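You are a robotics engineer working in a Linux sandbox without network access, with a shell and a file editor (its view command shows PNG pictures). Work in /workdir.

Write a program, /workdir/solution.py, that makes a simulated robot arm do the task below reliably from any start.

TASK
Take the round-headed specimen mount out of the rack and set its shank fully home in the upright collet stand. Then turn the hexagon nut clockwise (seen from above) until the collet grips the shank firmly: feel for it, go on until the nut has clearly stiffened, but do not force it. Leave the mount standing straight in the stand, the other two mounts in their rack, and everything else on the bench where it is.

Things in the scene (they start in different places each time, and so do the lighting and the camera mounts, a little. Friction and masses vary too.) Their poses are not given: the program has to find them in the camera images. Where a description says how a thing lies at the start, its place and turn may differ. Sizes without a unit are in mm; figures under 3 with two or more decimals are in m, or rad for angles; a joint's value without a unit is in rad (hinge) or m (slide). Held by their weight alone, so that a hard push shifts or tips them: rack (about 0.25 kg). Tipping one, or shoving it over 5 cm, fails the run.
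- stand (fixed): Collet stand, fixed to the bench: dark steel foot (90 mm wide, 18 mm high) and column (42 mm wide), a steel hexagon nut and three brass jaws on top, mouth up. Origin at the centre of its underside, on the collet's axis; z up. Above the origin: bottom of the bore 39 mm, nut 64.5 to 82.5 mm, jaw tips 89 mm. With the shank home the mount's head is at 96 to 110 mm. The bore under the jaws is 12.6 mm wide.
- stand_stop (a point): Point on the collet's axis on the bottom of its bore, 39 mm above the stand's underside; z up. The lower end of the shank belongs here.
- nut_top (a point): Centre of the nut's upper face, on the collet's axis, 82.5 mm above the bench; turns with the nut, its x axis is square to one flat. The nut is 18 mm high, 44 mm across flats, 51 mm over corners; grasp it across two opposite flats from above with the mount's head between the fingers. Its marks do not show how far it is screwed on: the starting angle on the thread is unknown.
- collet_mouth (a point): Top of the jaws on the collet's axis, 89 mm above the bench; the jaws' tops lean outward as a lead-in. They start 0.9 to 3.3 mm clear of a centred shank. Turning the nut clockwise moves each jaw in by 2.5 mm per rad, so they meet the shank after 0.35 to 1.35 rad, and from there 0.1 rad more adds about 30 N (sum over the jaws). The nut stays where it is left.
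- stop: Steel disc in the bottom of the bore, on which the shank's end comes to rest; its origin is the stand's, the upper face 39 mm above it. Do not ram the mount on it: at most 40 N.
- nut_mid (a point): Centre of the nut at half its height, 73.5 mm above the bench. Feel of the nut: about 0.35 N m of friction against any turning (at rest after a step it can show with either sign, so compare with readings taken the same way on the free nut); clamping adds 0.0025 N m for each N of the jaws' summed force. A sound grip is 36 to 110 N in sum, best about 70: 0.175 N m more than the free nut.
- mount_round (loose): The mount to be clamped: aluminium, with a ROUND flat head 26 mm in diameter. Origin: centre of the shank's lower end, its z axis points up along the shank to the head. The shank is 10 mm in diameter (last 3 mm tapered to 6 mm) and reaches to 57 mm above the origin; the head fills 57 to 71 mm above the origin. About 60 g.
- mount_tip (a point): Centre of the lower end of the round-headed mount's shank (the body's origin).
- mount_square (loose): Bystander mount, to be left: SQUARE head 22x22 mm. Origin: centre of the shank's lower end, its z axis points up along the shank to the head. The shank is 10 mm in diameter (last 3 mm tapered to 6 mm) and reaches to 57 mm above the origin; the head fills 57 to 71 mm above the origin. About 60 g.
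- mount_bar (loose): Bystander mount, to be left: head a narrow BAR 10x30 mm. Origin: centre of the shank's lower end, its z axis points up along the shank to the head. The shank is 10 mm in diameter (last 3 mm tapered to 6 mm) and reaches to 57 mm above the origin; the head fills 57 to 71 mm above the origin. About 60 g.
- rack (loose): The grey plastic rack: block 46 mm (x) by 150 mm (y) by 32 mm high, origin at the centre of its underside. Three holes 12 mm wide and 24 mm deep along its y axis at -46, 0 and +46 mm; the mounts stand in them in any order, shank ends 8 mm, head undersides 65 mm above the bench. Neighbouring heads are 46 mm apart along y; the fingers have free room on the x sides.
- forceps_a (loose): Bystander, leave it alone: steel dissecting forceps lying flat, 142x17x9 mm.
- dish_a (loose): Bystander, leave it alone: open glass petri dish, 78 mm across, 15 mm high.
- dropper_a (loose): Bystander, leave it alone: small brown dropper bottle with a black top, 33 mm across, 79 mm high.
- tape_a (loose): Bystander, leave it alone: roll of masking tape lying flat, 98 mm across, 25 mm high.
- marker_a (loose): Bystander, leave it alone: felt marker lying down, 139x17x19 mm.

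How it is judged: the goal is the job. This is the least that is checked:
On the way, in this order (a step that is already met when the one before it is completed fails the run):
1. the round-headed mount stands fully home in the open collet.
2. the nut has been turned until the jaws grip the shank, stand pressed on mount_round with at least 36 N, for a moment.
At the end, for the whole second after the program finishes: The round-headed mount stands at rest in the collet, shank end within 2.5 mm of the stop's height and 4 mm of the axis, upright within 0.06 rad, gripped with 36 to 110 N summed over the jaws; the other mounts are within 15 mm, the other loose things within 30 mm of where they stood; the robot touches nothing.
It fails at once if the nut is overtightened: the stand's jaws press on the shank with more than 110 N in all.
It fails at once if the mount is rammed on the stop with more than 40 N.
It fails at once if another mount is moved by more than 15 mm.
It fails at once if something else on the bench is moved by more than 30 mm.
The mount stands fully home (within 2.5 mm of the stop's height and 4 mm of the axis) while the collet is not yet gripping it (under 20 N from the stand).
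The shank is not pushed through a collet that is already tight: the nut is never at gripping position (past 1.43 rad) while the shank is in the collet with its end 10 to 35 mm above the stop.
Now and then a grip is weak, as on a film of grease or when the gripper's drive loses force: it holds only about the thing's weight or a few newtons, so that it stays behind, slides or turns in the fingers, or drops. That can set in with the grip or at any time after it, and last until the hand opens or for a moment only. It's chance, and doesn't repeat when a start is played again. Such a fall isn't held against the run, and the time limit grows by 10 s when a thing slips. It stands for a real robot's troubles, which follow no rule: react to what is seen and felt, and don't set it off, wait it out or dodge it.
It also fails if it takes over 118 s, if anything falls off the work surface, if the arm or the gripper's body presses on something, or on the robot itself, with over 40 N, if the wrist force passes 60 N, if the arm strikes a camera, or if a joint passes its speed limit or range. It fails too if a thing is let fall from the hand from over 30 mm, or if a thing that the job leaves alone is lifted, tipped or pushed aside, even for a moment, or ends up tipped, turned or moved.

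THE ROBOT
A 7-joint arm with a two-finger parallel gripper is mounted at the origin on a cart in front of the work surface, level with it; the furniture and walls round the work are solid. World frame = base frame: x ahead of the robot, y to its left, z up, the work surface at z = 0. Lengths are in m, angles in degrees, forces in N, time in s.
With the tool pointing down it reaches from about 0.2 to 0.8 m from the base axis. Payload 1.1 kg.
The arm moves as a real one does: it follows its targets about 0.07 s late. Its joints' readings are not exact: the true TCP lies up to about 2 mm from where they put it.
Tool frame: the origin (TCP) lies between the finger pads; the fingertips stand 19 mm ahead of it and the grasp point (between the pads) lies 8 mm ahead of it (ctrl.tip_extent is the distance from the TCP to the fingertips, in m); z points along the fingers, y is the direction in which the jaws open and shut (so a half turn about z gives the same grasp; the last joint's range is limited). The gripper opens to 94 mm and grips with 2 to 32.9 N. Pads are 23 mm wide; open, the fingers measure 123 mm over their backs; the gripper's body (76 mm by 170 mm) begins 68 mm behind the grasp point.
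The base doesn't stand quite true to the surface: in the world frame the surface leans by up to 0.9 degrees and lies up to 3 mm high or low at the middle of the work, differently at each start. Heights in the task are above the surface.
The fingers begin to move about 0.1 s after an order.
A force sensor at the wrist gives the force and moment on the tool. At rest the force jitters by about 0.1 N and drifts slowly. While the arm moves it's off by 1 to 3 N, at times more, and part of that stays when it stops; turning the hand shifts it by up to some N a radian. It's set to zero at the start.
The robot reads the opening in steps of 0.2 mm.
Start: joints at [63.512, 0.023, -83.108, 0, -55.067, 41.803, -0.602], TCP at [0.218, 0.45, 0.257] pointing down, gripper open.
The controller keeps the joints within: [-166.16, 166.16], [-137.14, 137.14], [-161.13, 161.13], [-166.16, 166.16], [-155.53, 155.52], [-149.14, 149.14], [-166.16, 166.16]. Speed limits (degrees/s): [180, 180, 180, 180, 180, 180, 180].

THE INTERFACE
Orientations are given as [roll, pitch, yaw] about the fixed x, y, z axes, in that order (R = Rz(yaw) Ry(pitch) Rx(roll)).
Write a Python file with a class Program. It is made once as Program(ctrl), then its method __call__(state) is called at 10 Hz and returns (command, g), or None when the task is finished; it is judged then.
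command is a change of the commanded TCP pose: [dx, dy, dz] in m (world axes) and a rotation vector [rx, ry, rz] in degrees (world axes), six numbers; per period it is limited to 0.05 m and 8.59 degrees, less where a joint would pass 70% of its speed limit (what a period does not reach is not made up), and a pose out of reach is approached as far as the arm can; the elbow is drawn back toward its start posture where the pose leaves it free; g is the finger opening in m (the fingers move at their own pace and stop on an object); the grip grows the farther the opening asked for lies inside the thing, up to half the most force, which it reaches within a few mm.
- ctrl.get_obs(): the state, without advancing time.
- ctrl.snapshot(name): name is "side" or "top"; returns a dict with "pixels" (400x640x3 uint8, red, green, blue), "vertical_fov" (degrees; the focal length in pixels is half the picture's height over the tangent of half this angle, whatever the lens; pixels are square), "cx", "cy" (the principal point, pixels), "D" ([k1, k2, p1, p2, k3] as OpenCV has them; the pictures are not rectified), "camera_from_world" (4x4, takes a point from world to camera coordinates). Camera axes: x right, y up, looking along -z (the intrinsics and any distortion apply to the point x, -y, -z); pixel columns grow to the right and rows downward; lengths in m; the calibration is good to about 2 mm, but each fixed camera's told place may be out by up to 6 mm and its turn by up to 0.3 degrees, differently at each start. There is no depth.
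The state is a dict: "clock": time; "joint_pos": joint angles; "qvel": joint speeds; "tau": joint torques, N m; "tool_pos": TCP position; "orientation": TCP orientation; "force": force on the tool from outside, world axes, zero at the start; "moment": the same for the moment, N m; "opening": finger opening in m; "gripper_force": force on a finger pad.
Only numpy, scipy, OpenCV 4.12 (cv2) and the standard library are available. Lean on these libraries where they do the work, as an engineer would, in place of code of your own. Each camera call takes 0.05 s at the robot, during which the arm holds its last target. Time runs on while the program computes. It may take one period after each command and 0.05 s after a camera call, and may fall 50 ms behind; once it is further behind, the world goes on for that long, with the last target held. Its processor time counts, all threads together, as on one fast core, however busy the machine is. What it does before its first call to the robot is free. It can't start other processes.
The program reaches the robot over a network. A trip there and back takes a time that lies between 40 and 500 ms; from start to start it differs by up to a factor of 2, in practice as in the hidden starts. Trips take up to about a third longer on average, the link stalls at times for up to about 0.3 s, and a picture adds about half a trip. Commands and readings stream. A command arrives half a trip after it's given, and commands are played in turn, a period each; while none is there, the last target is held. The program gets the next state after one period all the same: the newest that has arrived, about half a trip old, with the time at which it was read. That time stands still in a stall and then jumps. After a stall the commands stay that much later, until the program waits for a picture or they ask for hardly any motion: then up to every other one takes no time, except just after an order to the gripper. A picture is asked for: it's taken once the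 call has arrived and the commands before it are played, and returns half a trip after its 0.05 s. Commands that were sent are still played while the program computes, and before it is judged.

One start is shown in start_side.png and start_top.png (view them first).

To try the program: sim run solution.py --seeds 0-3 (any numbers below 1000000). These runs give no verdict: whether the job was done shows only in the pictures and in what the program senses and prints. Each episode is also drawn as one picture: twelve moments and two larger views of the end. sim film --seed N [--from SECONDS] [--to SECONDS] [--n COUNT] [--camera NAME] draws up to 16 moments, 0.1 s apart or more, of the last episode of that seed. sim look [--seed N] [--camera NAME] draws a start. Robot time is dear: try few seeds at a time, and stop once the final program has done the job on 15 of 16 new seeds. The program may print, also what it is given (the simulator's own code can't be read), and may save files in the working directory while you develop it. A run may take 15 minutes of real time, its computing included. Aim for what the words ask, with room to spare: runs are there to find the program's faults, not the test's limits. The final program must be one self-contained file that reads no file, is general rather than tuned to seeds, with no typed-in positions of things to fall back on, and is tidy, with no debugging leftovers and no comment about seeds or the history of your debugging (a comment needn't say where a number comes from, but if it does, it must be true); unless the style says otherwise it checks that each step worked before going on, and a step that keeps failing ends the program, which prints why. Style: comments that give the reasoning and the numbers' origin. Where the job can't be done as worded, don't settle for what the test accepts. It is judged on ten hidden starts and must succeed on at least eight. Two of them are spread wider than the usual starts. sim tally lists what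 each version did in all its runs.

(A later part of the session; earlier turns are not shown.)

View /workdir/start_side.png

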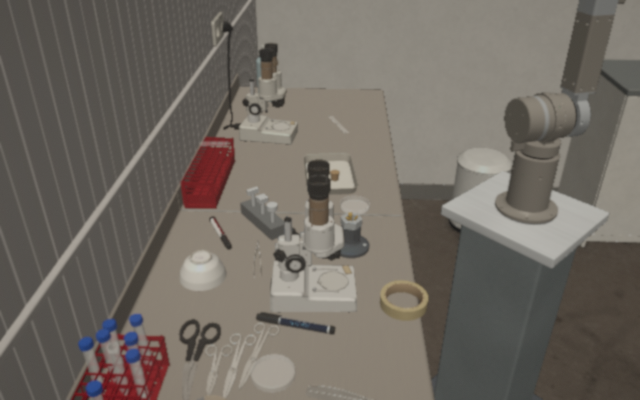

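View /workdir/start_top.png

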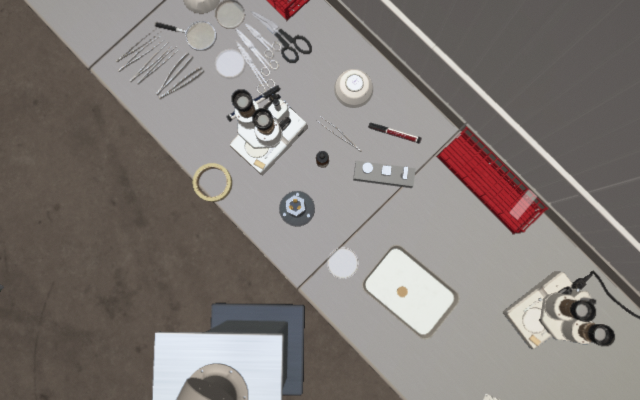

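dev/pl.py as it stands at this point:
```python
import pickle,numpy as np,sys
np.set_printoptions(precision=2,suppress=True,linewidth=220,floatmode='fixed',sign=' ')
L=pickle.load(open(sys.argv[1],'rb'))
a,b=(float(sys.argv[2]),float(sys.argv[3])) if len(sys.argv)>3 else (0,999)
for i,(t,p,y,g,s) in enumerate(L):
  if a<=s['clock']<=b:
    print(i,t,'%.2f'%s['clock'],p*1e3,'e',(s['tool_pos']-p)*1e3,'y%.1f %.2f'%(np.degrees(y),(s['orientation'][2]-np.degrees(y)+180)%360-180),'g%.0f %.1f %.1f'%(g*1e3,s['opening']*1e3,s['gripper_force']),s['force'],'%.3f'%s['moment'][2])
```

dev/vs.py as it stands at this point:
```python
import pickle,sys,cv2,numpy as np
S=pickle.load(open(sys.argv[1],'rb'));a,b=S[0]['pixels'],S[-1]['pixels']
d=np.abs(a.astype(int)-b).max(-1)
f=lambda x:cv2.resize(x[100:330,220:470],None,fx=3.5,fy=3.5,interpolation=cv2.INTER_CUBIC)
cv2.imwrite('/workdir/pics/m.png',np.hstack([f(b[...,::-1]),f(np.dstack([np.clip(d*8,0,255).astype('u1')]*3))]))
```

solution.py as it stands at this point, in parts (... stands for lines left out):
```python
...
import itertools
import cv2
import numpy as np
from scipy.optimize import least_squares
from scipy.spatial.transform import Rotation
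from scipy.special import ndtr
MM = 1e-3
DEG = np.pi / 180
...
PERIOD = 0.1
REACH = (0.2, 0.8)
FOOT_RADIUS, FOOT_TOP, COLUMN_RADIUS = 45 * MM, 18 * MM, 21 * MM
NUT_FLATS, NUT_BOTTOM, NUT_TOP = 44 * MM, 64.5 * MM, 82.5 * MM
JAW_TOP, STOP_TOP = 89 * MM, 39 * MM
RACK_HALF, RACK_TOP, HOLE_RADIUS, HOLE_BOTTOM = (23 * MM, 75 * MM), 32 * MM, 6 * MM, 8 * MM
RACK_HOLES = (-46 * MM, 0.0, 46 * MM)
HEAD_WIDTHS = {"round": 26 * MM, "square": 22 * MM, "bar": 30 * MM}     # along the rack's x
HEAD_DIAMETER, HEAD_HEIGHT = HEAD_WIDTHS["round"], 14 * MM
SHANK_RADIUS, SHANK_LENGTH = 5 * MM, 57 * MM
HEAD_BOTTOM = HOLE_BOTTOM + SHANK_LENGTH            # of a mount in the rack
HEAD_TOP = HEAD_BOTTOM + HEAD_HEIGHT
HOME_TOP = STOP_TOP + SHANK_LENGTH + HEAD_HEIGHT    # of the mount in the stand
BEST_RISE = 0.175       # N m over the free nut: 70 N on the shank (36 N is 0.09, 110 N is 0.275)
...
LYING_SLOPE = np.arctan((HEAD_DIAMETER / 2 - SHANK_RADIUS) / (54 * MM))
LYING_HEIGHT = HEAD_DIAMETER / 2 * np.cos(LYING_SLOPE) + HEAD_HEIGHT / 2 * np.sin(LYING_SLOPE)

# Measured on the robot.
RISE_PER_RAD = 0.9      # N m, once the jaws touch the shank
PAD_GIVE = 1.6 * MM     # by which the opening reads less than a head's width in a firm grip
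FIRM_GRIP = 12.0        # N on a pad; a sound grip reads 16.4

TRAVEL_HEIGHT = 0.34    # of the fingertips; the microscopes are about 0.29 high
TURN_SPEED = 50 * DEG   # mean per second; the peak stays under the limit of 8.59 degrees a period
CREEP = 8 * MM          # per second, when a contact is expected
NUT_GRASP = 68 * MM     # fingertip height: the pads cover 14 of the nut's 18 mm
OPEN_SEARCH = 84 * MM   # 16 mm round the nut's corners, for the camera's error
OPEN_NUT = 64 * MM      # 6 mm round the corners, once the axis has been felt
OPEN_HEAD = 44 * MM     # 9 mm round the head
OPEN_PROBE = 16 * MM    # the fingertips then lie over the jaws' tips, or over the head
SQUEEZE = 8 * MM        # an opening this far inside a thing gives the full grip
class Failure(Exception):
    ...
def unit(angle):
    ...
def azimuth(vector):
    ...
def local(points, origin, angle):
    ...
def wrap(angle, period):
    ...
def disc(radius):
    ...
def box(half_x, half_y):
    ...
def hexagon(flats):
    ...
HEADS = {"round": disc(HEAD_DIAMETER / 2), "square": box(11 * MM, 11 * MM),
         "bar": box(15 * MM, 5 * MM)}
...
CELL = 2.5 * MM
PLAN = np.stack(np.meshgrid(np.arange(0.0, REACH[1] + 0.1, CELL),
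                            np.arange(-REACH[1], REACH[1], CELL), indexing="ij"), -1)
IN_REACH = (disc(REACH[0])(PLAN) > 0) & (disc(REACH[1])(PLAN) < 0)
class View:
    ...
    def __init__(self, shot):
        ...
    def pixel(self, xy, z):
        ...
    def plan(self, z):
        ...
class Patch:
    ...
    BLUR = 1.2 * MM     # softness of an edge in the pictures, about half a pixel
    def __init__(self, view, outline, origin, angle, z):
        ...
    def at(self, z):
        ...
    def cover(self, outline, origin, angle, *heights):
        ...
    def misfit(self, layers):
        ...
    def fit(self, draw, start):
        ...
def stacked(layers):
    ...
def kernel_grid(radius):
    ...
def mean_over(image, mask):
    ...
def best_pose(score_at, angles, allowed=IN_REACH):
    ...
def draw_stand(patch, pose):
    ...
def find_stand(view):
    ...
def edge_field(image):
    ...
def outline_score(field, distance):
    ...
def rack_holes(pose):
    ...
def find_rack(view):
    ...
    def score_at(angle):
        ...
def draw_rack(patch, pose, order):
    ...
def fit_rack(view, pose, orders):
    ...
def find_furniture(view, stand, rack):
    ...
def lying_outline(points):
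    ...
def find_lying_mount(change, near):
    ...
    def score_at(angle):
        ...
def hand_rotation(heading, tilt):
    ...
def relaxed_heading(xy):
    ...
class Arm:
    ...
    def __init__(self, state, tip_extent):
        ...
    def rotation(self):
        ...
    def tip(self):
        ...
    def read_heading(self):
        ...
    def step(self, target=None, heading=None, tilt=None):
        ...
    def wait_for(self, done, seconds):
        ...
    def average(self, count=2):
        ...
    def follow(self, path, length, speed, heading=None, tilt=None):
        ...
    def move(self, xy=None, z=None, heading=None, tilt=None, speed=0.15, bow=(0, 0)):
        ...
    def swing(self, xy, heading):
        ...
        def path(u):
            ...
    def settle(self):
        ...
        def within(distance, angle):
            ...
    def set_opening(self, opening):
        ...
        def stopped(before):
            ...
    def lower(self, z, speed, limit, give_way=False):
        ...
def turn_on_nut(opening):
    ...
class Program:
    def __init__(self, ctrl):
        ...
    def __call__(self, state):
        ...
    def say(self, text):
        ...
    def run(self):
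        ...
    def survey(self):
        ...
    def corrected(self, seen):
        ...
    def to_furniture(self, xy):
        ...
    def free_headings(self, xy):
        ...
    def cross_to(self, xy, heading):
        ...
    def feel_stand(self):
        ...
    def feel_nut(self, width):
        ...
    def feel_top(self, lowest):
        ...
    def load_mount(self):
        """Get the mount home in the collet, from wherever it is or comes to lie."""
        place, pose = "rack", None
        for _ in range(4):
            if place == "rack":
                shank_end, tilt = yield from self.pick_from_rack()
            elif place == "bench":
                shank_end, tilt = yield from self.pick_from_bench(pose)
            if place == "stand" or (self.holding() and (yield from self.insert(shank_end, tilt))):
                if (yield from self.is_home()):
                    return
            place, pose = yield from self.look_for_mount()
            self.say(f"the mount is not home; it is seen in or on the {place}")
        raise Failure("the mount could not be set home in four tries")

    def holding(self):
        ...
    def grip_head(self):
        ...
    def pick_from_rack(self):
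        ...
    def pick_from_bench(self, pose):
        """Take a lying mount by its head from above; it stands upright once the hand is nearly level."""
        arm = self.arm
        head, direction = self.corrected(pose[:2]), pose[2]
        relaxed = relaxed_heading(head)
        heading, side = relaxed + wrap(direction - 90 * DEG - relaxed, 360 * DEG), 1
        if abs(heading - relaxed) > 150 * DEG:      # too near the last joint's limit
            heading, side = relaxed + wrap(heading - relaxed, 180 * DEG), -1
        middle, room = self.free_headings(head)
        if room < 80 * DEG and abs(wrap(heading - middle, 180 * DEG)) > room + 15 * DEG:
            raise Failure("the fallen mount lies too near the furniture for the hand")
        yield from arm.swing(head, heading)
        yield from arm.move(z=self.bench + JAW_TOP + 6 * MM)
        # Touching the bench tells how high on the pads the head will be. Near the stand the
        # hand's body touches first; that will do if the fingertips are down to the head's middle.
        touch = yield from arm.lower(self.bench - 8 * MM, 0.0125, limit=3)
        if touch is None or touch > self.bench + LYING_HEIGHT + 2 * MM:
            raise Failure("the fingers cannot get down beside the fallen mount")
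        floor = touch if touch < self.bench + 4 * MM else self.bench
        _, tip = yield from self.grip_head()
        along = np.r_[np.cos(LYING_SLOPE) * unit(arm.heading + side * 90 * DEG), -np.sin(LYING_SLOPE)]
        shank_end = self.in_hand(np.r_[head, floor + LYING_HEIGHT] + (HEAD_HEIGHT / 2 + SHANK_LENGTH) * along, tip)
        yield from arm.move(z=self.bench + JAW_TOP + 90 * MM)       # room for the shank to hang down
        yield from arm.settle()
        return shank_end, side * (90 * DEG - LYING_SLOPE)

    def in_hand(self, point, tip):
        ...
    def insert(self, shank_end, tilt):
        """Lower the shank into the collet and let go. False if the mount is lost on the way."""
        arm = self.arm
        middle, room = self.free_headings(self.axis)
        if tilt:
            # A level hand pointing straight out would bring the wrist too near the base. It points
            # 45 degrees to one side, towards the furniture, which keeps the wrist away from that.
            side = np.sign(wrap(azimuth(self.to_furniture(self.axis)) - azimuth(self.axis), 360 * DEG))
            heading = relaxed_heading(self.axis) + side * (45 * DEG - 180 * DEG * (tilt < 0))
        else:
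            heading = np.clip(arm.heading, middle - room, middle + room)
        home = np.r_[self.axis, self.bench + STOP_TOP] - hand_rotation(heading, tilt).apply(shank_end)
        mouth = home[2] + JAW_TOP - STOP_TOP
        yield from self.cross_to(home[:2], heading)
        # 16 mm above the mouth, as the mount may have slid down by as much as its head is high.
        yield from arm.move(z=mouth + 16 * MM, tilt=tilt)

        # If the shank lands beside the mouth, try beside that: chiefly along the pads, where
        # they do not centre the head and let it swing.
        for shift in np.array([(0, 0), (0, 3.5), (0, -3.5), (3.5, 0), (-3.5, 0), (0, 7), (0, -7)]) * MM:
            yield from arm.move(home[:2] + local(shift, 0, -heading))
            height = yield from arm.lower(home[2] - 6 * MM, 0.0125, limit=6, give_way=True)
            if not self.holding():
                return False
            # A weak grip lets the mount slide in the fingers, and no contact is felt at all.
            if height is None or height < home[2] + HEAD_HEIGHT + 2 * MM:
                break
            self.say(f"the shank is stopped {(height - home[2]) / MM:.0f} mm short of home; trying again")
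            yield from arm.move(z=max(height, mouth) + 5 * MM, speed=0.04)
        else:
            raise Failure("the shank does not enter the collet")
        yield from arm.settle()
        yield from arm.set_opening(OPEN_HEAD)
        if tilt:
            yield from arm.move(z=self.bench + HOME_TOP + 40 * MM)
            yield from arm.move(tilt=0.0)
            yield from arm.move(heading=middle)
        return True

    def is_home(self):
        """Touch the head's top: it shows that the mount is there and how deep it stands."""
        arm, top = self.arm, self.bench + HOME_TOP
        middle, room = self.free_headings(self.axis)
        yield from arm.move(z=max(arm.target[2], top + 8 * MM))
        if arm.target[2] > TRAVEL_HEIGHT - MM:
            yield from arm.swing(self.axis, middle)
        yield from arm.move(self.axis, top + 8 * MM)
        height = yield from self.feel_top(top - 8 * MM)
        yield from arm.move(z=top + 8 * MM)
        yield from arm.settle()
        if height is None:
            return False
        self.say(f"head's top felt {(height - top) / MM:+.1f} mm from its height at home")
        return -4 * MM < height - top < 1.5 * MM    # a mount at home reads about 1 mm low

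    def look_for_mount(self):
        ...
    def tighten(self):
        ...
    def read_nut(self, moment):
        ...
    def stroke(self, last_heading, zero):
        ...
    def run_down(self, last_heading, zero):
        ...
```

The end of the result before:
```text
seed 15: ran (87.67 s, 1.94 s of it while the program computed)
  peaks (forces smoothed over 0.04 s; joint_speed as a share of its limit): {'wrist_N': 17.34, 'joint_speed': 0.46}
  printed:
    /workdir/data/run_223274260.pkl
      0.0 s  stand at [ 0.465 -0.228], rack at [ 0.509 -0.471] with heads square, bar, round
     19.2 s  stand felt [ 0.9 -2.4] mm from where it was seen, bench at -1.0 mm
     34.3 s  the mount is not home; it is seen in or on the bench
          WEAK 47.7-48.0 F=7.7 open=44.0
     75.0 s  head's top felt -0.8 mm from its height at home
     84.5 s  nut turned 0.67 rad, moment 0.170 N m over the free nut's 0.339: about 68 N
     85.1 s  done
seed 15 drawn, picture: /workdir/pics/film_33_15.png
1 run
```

```bash
cd /workdir; sim film --seed 15 --from 48 --to 74 --n 12; python3 - <<'E'
import pickle,numpy as np
np.set_printoptions(precision=1,suppress=True,linewidth=220,floatmode='fixed',sign=' ')
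L=pickle.load(open('/workdir/data/run_223274260.pkl','rb'))
for i in range(450,730,5):
    t,p,y,g,s=L[i];print(t,'%.1f'%s['clock'],p*1e3,(s['tool_pos']-p)*1e3,s['joint_pos'],s['force'],'%.1f'%(s['opening']*1e3))
E
```

```text
picture: /workdir/pics/part_2_15.png
load_m/pick_f/lower 47.5 [ 430.6 -292.6   32.9] [-0.1 -0.1 -1.0] [-34.8  13.0 -97.5  -0.0 -43.9  25.6 -15.3] [-0.8  0.8  5.8] 44.0
load_m/pick_f/grip_h 48.0 [ 430.6 -292.6   32.9] [-0.0 -0.1 -1.3] [-34.8  13.1 -97.5  -0.0 -43.8  25.6 -15.3] [-2.5  2.1 16.7] 44.0
load_m/pick_f/move 48.5 [ 430.6 -292.6   36.2] [-0.0  0.2 -4.9] [-34.8  13.1 -97.5   0.0 -43.8  25.6 -15.3] [ 0.1 -0.4  0.3] 23.2
load_m/pick_f/move 49.0 [ 430.6 -292.6  126.6] [ -2.9   2.2 -77.6] [-34.8  11.6 -96.9   0.0 -45.1  27.0 -15.3] [-0.0 -0.0 -1.4] 23.2
load_m/pick_f/move 49.5 [ 430.6 -292.6  197.0] [  0.5  -0.1 -38.4] [-34.8   5.5 -89.6   0.0 -50.2  34.6 -15.3] [-0.2 -0.5 -0.3] 23.2
load_m/insert/insert 50.0 [ 430.7 -292.4  197.0] [ 0.0 -0.1  1.1] [-34.8   4.3 -86.1   0.0 -51.8  37.8 -15.3] [-0.0 -0.3 -0.7] 23.2
load_m/insert/insert 50.5 [ 434.3 -286.2  197.0] [-3.6 -6.2  1.1] [-34.8   4.3 -86.1   0.0 -51.8  37.8 -12.7] [ 0.1 -0.7 -0.5] 23.2
load_m/insert/insert 51.0 [ 442.1 -273.0  197.0] [ -6.1 -11.7   1.1] [-33.7   4.3 -86.1   0.0 -51.8  37.8   7.5] [-0.1 -0.2 -1.7] 23.2
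load_m/insert/insert 51.5 [ 451.7 -256.5  197.0] [ -7.4 -14.4   2.0] [-32.0   4.2 -86.1   0.0 -51.9  37.8  41.2] [-0.4  0.7 -0.1] 23.2
load_m/insert/insert 52.0 [ 460.5 -241.5  197.0] [ -6.5 -12.8   2.1] [-29.8   4.2 -86.1   0.0 -51.9  37.8  81.2] [-0.7 -0.3 -0.5] 23.2
load_m/insert/insert 52.5 [ 466.0 -232.2  197.0] [-4.0 -7.6  2.0] [-28.0   4.2 -86.1   0.0 -51.9  37.8 115.5] [-1.3 -0.1 -0.7] 23.2
load_m/insert/insert 53.0 [ 466.7 -230.6  196.9] [-0.9 -1.5  2.1] [-27.1   4.2 -86.1   0.0 -51.9  37.8 133.1] [-0.5 -0.0 -0.1] 23.2
load_m/insert/insert 53.5 [ 464.2 -231.5  195.7] [ 3.6  3.8  2.4] [-27.5   3.1 -87.3   1.4 -51.8  36.4 133.4] [-0.8 -0.5 -0.6] 23.2
load_m/insert/insert 54.0 [ 459.6 -233.0  192.5] [ 3.7  2.1  3.7] [-34.2  -3.3 -94.8   9.9 -50.8  30.2 126.1] [-1.1  0.3 -0.7] 23.2
load_m/insert/insert 54.5 [ 454.7 -234.7  186.7] [ 3.8  2.6  5.7] [ -46.2  -10.8 -106.4   27.1  -50.1   23.2  109.5] [-0.8 -0.5 -1.2] 23.2
load_m/insert/insert 55.0 [ 451.1 -235.9  179.7] [ 3.3 -1.6  7.1] [ -61.0  -13.7 -119.0   50.1  -50.2   21.5   84.8] [-0.9 -0.2 -0.9] 23.2
load_m/insert/insert 55.5 [ 449.5 -236.4  173.7] [ 1.3 -3.0  7.3] [ -71.4   -8.7 -127.3   68.0  -51.7   25.9   62.9] [-0.7 -0.3 -1.0] 23.2
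load_m/insert/insert 56.0 [ 449.1 -236.6  170.9] [ 0.2 -3.5  3.1] [ -75.9    0.5 -130.1   77.6  -53.5   31.0   48.9] [-0.3 -0.4 -1.5] 23.2
load_m/insert/insert 56.5 [ 449.1 -236.6  170.8] [-0.0  0.8  0.4] [ -76.9    5.0 -130.2   80.1  -55.3   32.7   44.6] [-0.0 -0.3 -0.4] 23.2
load_m/insert/insert 57.0 [ 449.1 -236.6  168.3] [ 0.1  1.4  2.8] [ -77.1    5.4 -130.1   80.1  -56.2   31.8   44.5] [-0.5 -0.2 -0.5] 23.2
load_m/insert/insert 57.5 [ 449.1 -236.6  163.3] [ 0.5 -0.1  5.0] [ -77.2    6.2 -129.7   80.1  -56.7   31.3   43.8] [-0.2  0.2 -0.8] 23.2
load_m/insert/insert 58.0 [ 449.1 -236.6  158.1] [ 0.3  0.3  5.0] [ -77.2    7.2 -129.5   80.0  -57.1   30.8   43.0] [-0.3 -0.4 -0.7] 23.2
load_m/insert/insert 58.5 [ 449.1 -236.6  152.2] [ 0.2  0.4  5.0] [ -77.3    8.3 -129.3   80.0  -57.3   30.5   42.1] [-0.4 -0.7 -1.0] 23.2
load_m/insert/insert 59.0 [ 449.1 -236.6  146.3] [ 0.2  0.5  5.0] [ -77.3    9.4 -129.1   80.0  -57.4   30.2   41.2] [-0.5 -0.8 -1.1] 23.2
load_m/insert/insert 59.5 [ 449.1 -236.6  140.3] [ 0.1  0.6  5.0] [ -77.3   10.6 -129.0   80.0  -57.4   30.0   40.3] [-0.2 -0.4 -0.5] 23.2
load_m/insert/insert 60.0 [ 449.1 -236.6  134.4] [-0.0  0.9  4.8] [ -77.3   11.7 -128.8   80.0  -57.4   29.9   39.3] [-0.5 -0.6 -0.5] 23.2
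load_m/insert/insert 60.5 [ 449.1 -236.6  128.8] [ 0.1  0.8  5.0] [ -77.3   12.8 -128.6   80.1  -57.4   29.8   38.4] [-0.3 -0.4 -0.9] 23.2
load_m/insert/insert 61.0 [ 449.1 -236.6  124.0] [ 0.2  0.8  5.0] [ -77.3   13.8 -128.4   80.1  -57.4   29.7   37.6] [-0.3 -0.0 -0.9] 23.2
load_m/insert/insert 61.5 [ 449.1 -236.6  118.4] [ 0.1  0.2  5.0] [ -77.3   14.7 -128.2   80.2  -57.2   29.6   36.9] [-0.5 -0.1 -0.5] 23.2
load_m/insert/insert 62.0 [ 449.1 -236.6  112.6] [ 0.0  0.1  5.0] [ -77.3   15.8 -128.0   80.3  -57.1   29.6   36.1] [-0.9  0.1 -0.7] 23.2
load_m/insert/insert 62.5 [ 449.1 -236.6  107.0] [-0.1 -0.0  5.0] [ -77.3   16.8 -127.8   80.3  -56.9   29.6   35.3] [-1.1  0.2 -0.5] 23.2
load_m/insert/insert 63.0 [ 449.1 -236.6  101.5] [-0.1 -0.2  5.0] [ -77.3   17.9 -127.6   80.4  -56.8   29.6   34.5] [-2.4  0.9  2.3] 23.2
load_m/insert/insert 63.5 [ 449.1 -236.6  107.4] [ 0.4 -1.2 -0.8] [ -77.3   18.1 -127.4   80.5  -56.9   29.6   34.6] [-5.7  5.6  0.1] 23.2
load_m/insert/insert 64.0 [ 449.1 -236.6  129.6] [  0.8  -2.6 -21.1] [ -77.3   17.7 -127.4   80.5  -57.1   29.3   34.6] [-0.0 -0.7  0.6] 44.0
load_m/insert/insert 64.5 [ 449.1 -236.6  152.0] [ 1.9  2.1 -6.1] [ -77.3   11.4 -128.4   79.8  -59.4   28.2   39.8] [-0.4 -0.5 -0.4] 44.0
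load_m/insert/insert 65.0 [ 449.7 -236.4  154.6] [-1.2 -0.1 -0.7] [ -77.5    8.2 -128.6   78.4  -59.9   26.7   43.1] [ 0.3 -1.0  0.2] 44.0
load_m/insert/insert 65.5 [ 451.7 -235.7  159.2] [-4.1  1.5 -5.4] [ -74.6   -0.4 -127.8   71.5  -58.7   21.4   54.2] [-1.2 -0.3 -0.6] 44.0
load_m/insert/insert 66.0 [ 455.6 -234.4  163.8] [-6.6  0.5 -6.4] [ -65.9   -8.7 -121.7   56.3  -56.7   15.6   75.0] [-0.6  0.2 -0.4] 44.0
load_m/insert/insert 66.5 [ 460.6 -232.7  166.8] [-7.6 -2.2 -1.3] [ -51.2   -9.8 -110.3   33.5  -54.9   14.9  101.5] [-1.8 -0.4 -0.4] 44.0
load_m/insert/insert 67.0 [ 464.9 -231.2  167.9] [-7.3 -2.3  0.6] [-37.6  -3.8 -98.8  13.8 -54.4  21.5 121.9] [-1.2 -0.4  1.5] 44.0
load_m/insert/insert 67.5 [ 466.9 -230.6  168.0] [-4.0 -1.4  1.6] [-29.3   3.2 -90.2   2.9 -54.4  29.4 132.0] [-0.6 -0.6 -0.3] 44.0
load_m/insert/insert 68.0 [ 466.9 -230.5  168.0] [ 0.2  0.6  0.7] [-26.8   6.0 -87.3   0.0 -54.0  32.6 134.5] [-0.7 -0.2  0.6] 44.0
load_m/insert/insert 68.5 [ 466.9 -230.5  168.0] [ 1.5 -0.1  1.4] [-26.8   6.0 -87.3  -0.0 -53.4  33.1 122.4] [-0.7 -0.1  0.3] 44.0
load_m/insert/insert 69.0 [ 466.9 -230.5  168.0] [ 2.6 -0.6  2.0] [-26.8   6.0 -87.3  -0.0 -52.9  33.5  91.7] [-1.1 -1.1 -0.8] 44.0
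load_m/insert/insert 69.5 [ 466.9 -230.5  168.0] [ 3.5 -1.1  2.5] [-26.8   6.0 -87.3  -0.0 -52.6  33.9  55.1] [-0.6 -1.8  0.4] 44.0
load_m/insert/insert 70.0 [ 466.9 -230.5  168.0] [ 3.2 -0.9  1.6] [-26.8   6.0 -87.5  -0.0 -52.3  34.1  24.1] [ 0.6 -0.0 -0.2] 44.0
load_m/is_hom/move 70.5 [ 466.9 -230.6  165.0] [ 3.2 -0.9  4.0] [-26.8   6.0 -87.6  -0.0 -52.0  34.4   2.5] [-0.1 -0.6  0.3] 44.0
load_m/is_hom/feel_t 71.0 [ 466.3 -230.8  136.0] [  1.1   0.7  26.7] [-26.8   5.6 -88.8  -0.0 -51.4  34.0  -0.5] [-0.2 -0.8  0.6] 44.0
load_m/is_hom/feel_t 71.5 [ 466.3 -230.8  136.0] [ 0.4  1.0  1.1] [-26.8   6.6 -91.0  -0.0 -50.2  32.2  -0.5] [-0.1 -0.3  0.3] 44.0
load_m/is_hom/feel_t 72.0 [ 466.3 -230.8  136.0] [ 1.0  0.7  1.1] [-26.8   6.6 -91.0  -0.0 -50.0  32.3  -0.5] [-0.2 -0.5  0.3] 17.8
load_m/is_hom/feel_t 72.5 [ 466.3 -230.8  133.6] [ 0.4  1.0  2.8] [-26.8   6.6 -91.1  -0.0 -49.9  32.4  -0.5] [-0.2 -0.3  0.3] 16.0
load_m/is_hom/feel_t 73.0 [ 466.3 -230.8  129.6] [ 0.1  1.2  3.9] [-26.8   6.7 -91.4  -0.0 -49.6  32.4  -0.5] [-0.4 -0.2  0.4] 16.0
load_m/is_hom/feel_t 73.5 [ 466.3 -230.8  125.6] [ 0.1  0.2  3.7] [-26.9   6.9 -91.7  -0.0 -49.4  32.1  -0.5] [ 0.1 -0.6  0.4] 16.0
load_m/is_hom/move 74.0 [ 466.3 -230.8  134.1] [ 0.6 -0.3 -7.1] [-26.9   7.0 -91.9  -0.0 -49.1  31.9  -0.5] [-2.2 -0.9  8.2] 16.0
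load_m/is_hom/settle 74.3 [ 466.3 -230.8  136.0] [-0.6  0.2 -9.1] [-26.9   7.0 -91.9  -0.1 -49.1  32.1  -0.5] [-0.2 -0.3  4.8] 16.0
tighte/set_op/wait_f 75.0 [ 466.3 -230.8  136.0] [-0.1 -0.1  0.5] [-26.9   6.5 -91.3  -0.1 -49.5  32.7  -0.5] [ 0.2 -0.6  0.1] 16.0
```

View /workdir/pics/part_2_15.png

View /workdir/pics/film_33_15.png

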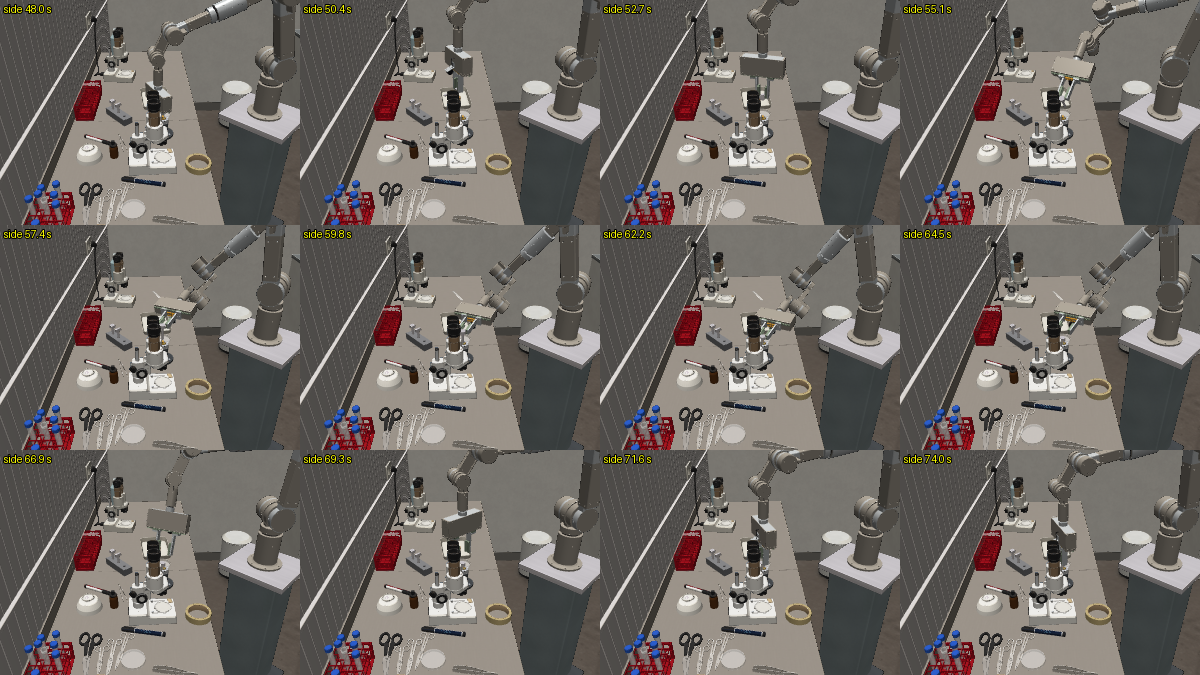

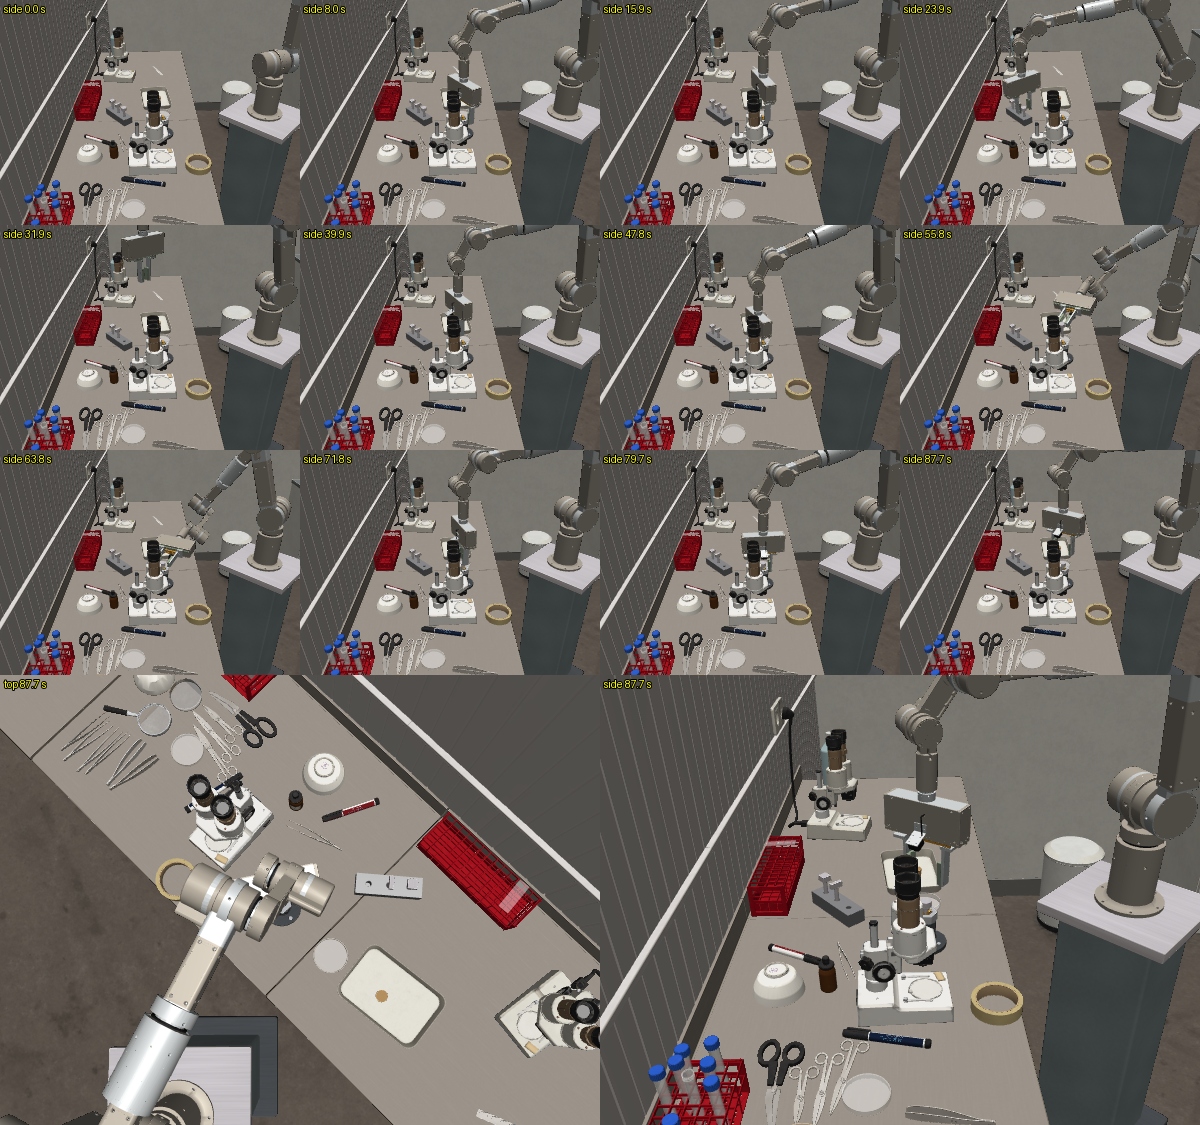

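```bash
cd /workdir; python3 - <<'E'
s=open('solution.py').read()
s=s.replace("""        yield from arm.move(z=self.bench + JAW_TOP + 90 * MM)       # room for the shank to hang down
""","""        yield from arm.move(z=TURN_HEIGHT, speed=0.1)
""")
s=s.replace("""            yield from arm.move(z=self.bench + HOME_TOP + 40 * MM)
            yield from arm.move(tilt=0.0)
""","""            yield from arm.move(z=self.bench + HOME_TOP + 30 * MM)
            yield from arm.move(z=TURN_HEIGHT, tilt=0.0)
""")
s=s.replace("""TURN_SPEED =""","""TURN_HEIGHT = 0.24      # of the fingertips, at which the gripper's body is above the microscopes
TURN_SPEED =""",1)
s=s.replace("""        middle, room = self.free_headings(self.axis)
        yield from arm.move(z=max(arm.target[2], top + 8 * MM))
        if arm.target[2] > TRAVEL_HEIGHT - MM:
            yield from arm.swing(self.axis, middle)
""","")
s=s.replace("""            if place == "stand" or (self.holding()""","""            else:
                yield from self.arm.swing(self.axis, self.free_headings(self.axis)[0])
            if place == "stand" or (self.holding()""")
s=s.replace("""        yield from arm.move(self.axis, top + 8 * MM)
        height""","""        yield from arm.move(self.axis, top + 8 * MM)
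        height""")
open('solution.py','w').write(s)
E
grep -n "def is_home" -A14 solution.py
cat > dev/rig1.py <<'E'

# test rig: wrong head first, mount left behind once, shank believed 5.5 mm off, fingers loosened on the nut
_Q=Program
class Program(_Q):
    n=0; loose=0
    def survey(s):
        _Q.survey(s); s.orders[0],s.orders[1]=s.orders[1],s.orders[0]
    def grip_head(s):
        r=yield from _Q.grip_head(s); s.n+=1
        if s.n==2:
            yield from s.arm.set_opening(.03); s.fake=12
        return r
    def insert(s,e,t):
        return (yield from _Q.insert(s,e+[.0055,0,0],t))
    def __call__(s,st):
        r=_Q.__call__(s,st)
        if getattr(s,'fake',0):
            s.fake-=1
            if not s.fake: s.arm.opening=.018
        if r is not None and getattr(s,'turned',0)>.2 and s.loose<2:
            s.loose=1 if s.arm.opening<.05 else 2
            if s.loose==1: return r[0],.0462
        return r
E
cat > dev/rig2.py <<'E'

# test rig: the fingers lose the mount with its shank half way in the collet
_Q=Program
class Program(_Q):
    k=0
    def __call__(s,st):
        r=_Q.__call__(s,st)
        if r is not None and 'insert/lower' in s.log[-1][0] and (s.k or s.arm.tip[2]<.122) and s.k<4:
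            s.k+=1; return r[0],.032
        return r
E
cat solution.py dev/tail.py dev/rig1.py > dev/t1.py; cat solution.py dev/tail.py dev/rig2.py > dev/t2.py; sim run dev/t1.py --seeds 5;  sim run dev/t2.py --seeds 7
```

```text
765:    def is_home(self):
766-        """Touch the head's top: it shows that the mount is there and how deep it stands."""
767-        arm, top = self.arm, self.bench + HOME_TOP
768-        yield from arm.move(self.axis, top + 8 * MM)
769-        height = yield from self.feel_top(top - 8 * MM)
770-        yield from arm.move(z=top + 8 * MM)
771-        yield from arm.settle()
772-        if height is None:
773-            return False
774-        self.say(f"head's top felt {(height - top) / MM:+.1f} mm from its height at home")
775-        return -4 * MM < height - top < 1.5 * MM    # a mount at home reads about 1 mm low
776-
777-    def look_for_mount(self):
778-        """Take the arm out of the picture. Returns "rack", "stand" or "bench", and a pose for that."""
779-        arm = self.arm
seed 5: ran (85.83 s, 1.0 s of it while the program computed)
  peaks (forces smoothed over 0.04 s; joint_speed as a share of its limit): {'wrist_N': 14.67, 'joint_speed': 0.44}
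  printed:
    /workdir/data/run_223631799.pkl
      0.0 s  stand at [ 0.517 -0.254], rack at [ 0.525 -0.483] with heads bar, square, round
     18.4 s  stand felt [2.1 0.1] mm from where it was seen, bench at 0.4 mm
     25.0 s  this head is 23.4 mm wide: it is the square one
     38.4 s  the mount is not home; it is seen in or on the rack
     65.3 s  head's top felt -1.2 mm from its height at home
     73.6 s  the fingers slipped on the nut; taking it again
          WEAK 72.9-73.5 F=2.1 open=46.3
     82.8 s  nut turned 1.27 rad, moment 0.192 N m over the free nut's 0.362: about 77 N
     83.3 s  done
seed 5 drawn, picture: /workdir/pics/film_34_5.png
1 run
seed 7: ran (65.81 s, 0.86 s of it while the program computed)
  peaks (forces smoothed over 0.04 s; joint_speed as a share of its limit): {'wrist_N': 13.28, 'joint_speed': 0.43}
  printed:
    /workdir/data/run_223939663.pkl
      0.0 s  stand at [ 0.478 -0.15 ], rack at [ 0.514 -0.361] with heads square, bar, round
     18.0 s  stand felt [2.9 0.7] mm from where it was seen, bench at 4.1 mm
     38.9 s  the mount is not home; it is seen in or on the stand
     46.8 s  head's top felt -1.1 mm from its height at home
     62.8 s  nut turned 1.41 rad, moment 0.178 N m over the free nut's 0.353: about 71 N
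     63.3 s  done
seed 7 drawn, picture: /workdir/pics/film_35_7.png
1 run
```

```bash
cd /workdir; python3 dev/pl.py data/run_223631799.pkl 52 62 | awk 'NR%3==0' | cut -c1-170; python3 dev/vs.py data/shots_223631799.pkl
```

View /workdir/pics/m.png

```text
507 load_m/insert/insert 52.22 [ 518.22 -259.38  182.39] e [ 0.37 -1.27  1.61] y-284.9 0.04 g18 24.4 16.4 [-0.15 -0.78 -0.60] 0.050
510 load_m/insert/insert 52.53 [ 518.22 -259.38  182.39] e [ 0.40  0.40  1.15] y-284.9 0.02 g18 24.4 16.4 [ 0.50 -1.54 -0.73] 0.066
513 load_m/insert/insert 52.82 [ 518.22 -259.38  178.64] e [ 0.46  0.37  4.91] y-284.9 0.02 g18 24.4 16.4 [ 0.56 -1.48 -0.42] 0.065
516 load_m/insert/insert 53.12 [ 518.22 -259.38  176.16] e [-0.26  0.74  5.00] y-284.9 0.02 g18 24.4 16.4 [ 0.43 -1.18 -0.52] 0.057
519 load_m/insert/insert 53.41 [ 518.22 -259.38  174.43] e [-0.58  0.90  5.00] y-284.9 0.02 g18 24.4 16.4 [ 0.84 -1.02 -0.20] 0.050
522 load_m/insert/insert 53.72 [ 518.22 -259.38  171.34] e [ 0.11  0.55  5.00] y-284.9 0.02 g18 24.4 16.4 [ 0.46 -1.15 -0.06] 0.042
525 load_m/insert/insert 54.00 [ 518.22 -259.38  168.08] e [ 0.22  0.49  5.00] y-284.9 0.02 g18 24.4 16.4 [ 0.46 -1.33 -0.02] 0.050
528 load_m/insert/insert 54.33 [ 518.22 -259.38  166.83] e [ 0.13  0.53  3.86] y-284.9 0.02 g18 24.4 16.4 [ 0.55 -0.93  0.10] 0.052
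531 load_m/insert/insert 54.63 [ 518.22 -259.38  164.03] e [ 0.26  0.47  5.00] y-284.9 0.02 g18 24.4 16.4 [ 0.55 -1.20 -0.61] 0.053
534 load_m/insert/insert 54.84 [ 518.22 -259.38  162.27] e [ 0.30  0.44  5.00] y-284.9 0.02 g18 24.4 16.4 [ 0.50 -0.78 -0.23] 0.040
537 load_m/insert/insert 55.23 [ 518.22 -259.38  159.14] e [ 0.27  0.46  5.00] y-284.9 0.02 g18 24.4 16.4 [ 0.65 -0.99 -0.19] 0.055
540 load_m/insert/insert 55.52 [ 518.22 -259.38  155.54] e [ 0.44  0.89  5.00] y-284.9 0.02 g18 24.4 16.4 [ 0.74 -0.77  0.04] 0.048
543 load_m/insert/insert 55.83 [ 518.22 -259.38  152.56] e [ 0.49  0.87  4.87] y-284.9 0.02 g18 24.4 16.4 [ 0.63 -0.81 -0.19] 0.049
546 load_m/insert/insert 56.13 [ 518.22 -259.38  149.35] e [ 0.51  0.87  5.00] y-284.9 0.02 g18 24.4 16.4 [ 0.75 -0.75 -0.14] 0.059
549 load_m/insert/insert 56.43 [ 518.22 -259.38  145.87] e [ 0.45  0.90  4.93] y-284.9 0.02 g18 24.4 16.4 [ 0.84 -0.58  0.03] 0.061
552 load_m/insert/insert 56.73 [ 518.22 -259.38  142.70] e [ 0.49  0.90  4.97] y-284.9 0.02 g18 24.4 16.4 [ 1.33 -0.31 -0.04] 0.052
555 load_m/insert/insert 57.03 [ 518.22 -259.38  139.50] e [ 0.50  0.88  5.00] y-284.9 0.02 g18 24.4 16.4 [ 1.08 -0.16 -0.48] 0.052
558 load_m/insert/insert 57.33 [ 518.22 -259.38  136.08] e [ 0.38  0.96  5.00] y-284.9 0.02 g18 24.4 16.4 [ 0.53 -0.32  0.34] 0.038
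561 load_m/insert/insert 57.63 [ 518.22 -259.38  132.81] e [ 0.23  1.02  4.68] y-284.9 0.02 g18 24.4 16.4 [ 0.23  0.33 -0.06] 0.036
564 load_m/insert/insert 57.92 [ 518.22 -259.38  129.69] e [ 0.43  0.94  5.00] y-284.9 0.02 g18 24.4 16.4 [ 0.35  0.02 -0.33] 0.053
567 load_m/insert/insert 58.23 [ 518.22 -259.38  126.24] e [ 0.26  0.68  5.00] y-284.9 0.02 g18 24.4 16.4 [ 0.03  0.51  0.11] 0.053
570 load_m/insert/insert 58.52 [ 518.22 -259.38  123.00] e [ 0.32  0.58  5.00] y-284.9 0.03 g18 24.4 16.4 [ 0.62  0.94 -0.58] 0.043
573 load_m/insert/insert 58.83 [ 518.22 -259.12  119.84] e [ 0.41  0.31  5.00] y-284.9 0.03 g18 24.4 16.4 [ 0.50  1.10  0.89] 0.044
576 load_m/insert/insert 59.13 [ 518.32 -258.66  116.63] e [ 0.37 -0.16  5.00] y-284.9 -0.00 g18 24.4 16.4 [ 1.41  1.53  0.80] 0.051
579 load_m/insert/insert 59.43 [ 518.52 -258.07  113.62] e [ 0.13 -0.67  5.00] y-284.9 -0.03 g18 24.4 16.5 [ 1.54  2.85  3.60] 0.044
582 load_m/insert/insert 59.72 [ 518.52 -258.07  119.52] e [ 0.54 -0.92 -1.23] y-284.9 -0.08 g44 24.4 16.5 [-0.38  3.13 12.48] 0.056
585 load_m/insert/insert 60.02 [ 518.52 -258.07  119.52] e [ 0.55 -0.92 -1.28] y-284.9 -0.10 g44 24.4 16.5 [  0.77   2.87  13.21] 0.061
588 load_m/is_hom/move 60.33 [ 519.05 -256.16  128.47] e [ -0.80  -3.07 -10.52] y-284.9 -0.09 g44 43.8 0.0 [ 0.34 -1.20  1.01] 0.050
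591 load_m/is_hom/feel_t 60.63 [ 519.58 -254.25  137.41] e [ -4.11  -3.55 -18.62] y-284.9 -0.19 g44 44.0 0.0 [ 0.20 -0.93 -0.38] 0.051
594 load_m/is_hom/feel_t 60.93 [ 519.58 -254.25  137.41] e [-0.48 -1.78  0.67] y-284.9 -0.16 g44 44.0 0.0 [ 0.30 -1.23  0.42] 0.050
597 load_m/is_hom/feel_t 61.23 [ 519.58 -254.25  137.41] e [ 0.03 -0.31  0.88] y-284.9 -0.01 g16 44.0 0.0 [ 0.31 -1.25  0.32] 0.050
600 load_m/is_hom/feel_t 61.51 [ 519.58 -254.25  137.41] e [ 0.11 -0.14  0.86] y-284.9 0.01 g16 44.0 0.0 [ 0.26 -1.15  0.18] 0.047
603 load_m/is_hom/feel_t 61.81 [ 519.58 -254.25  137.41] e [ 0.33  0.34  0.85] y-284.9 -0.00 g16 16.6 0.0 [ 0.15 -1.20  0.16] 0.049
```

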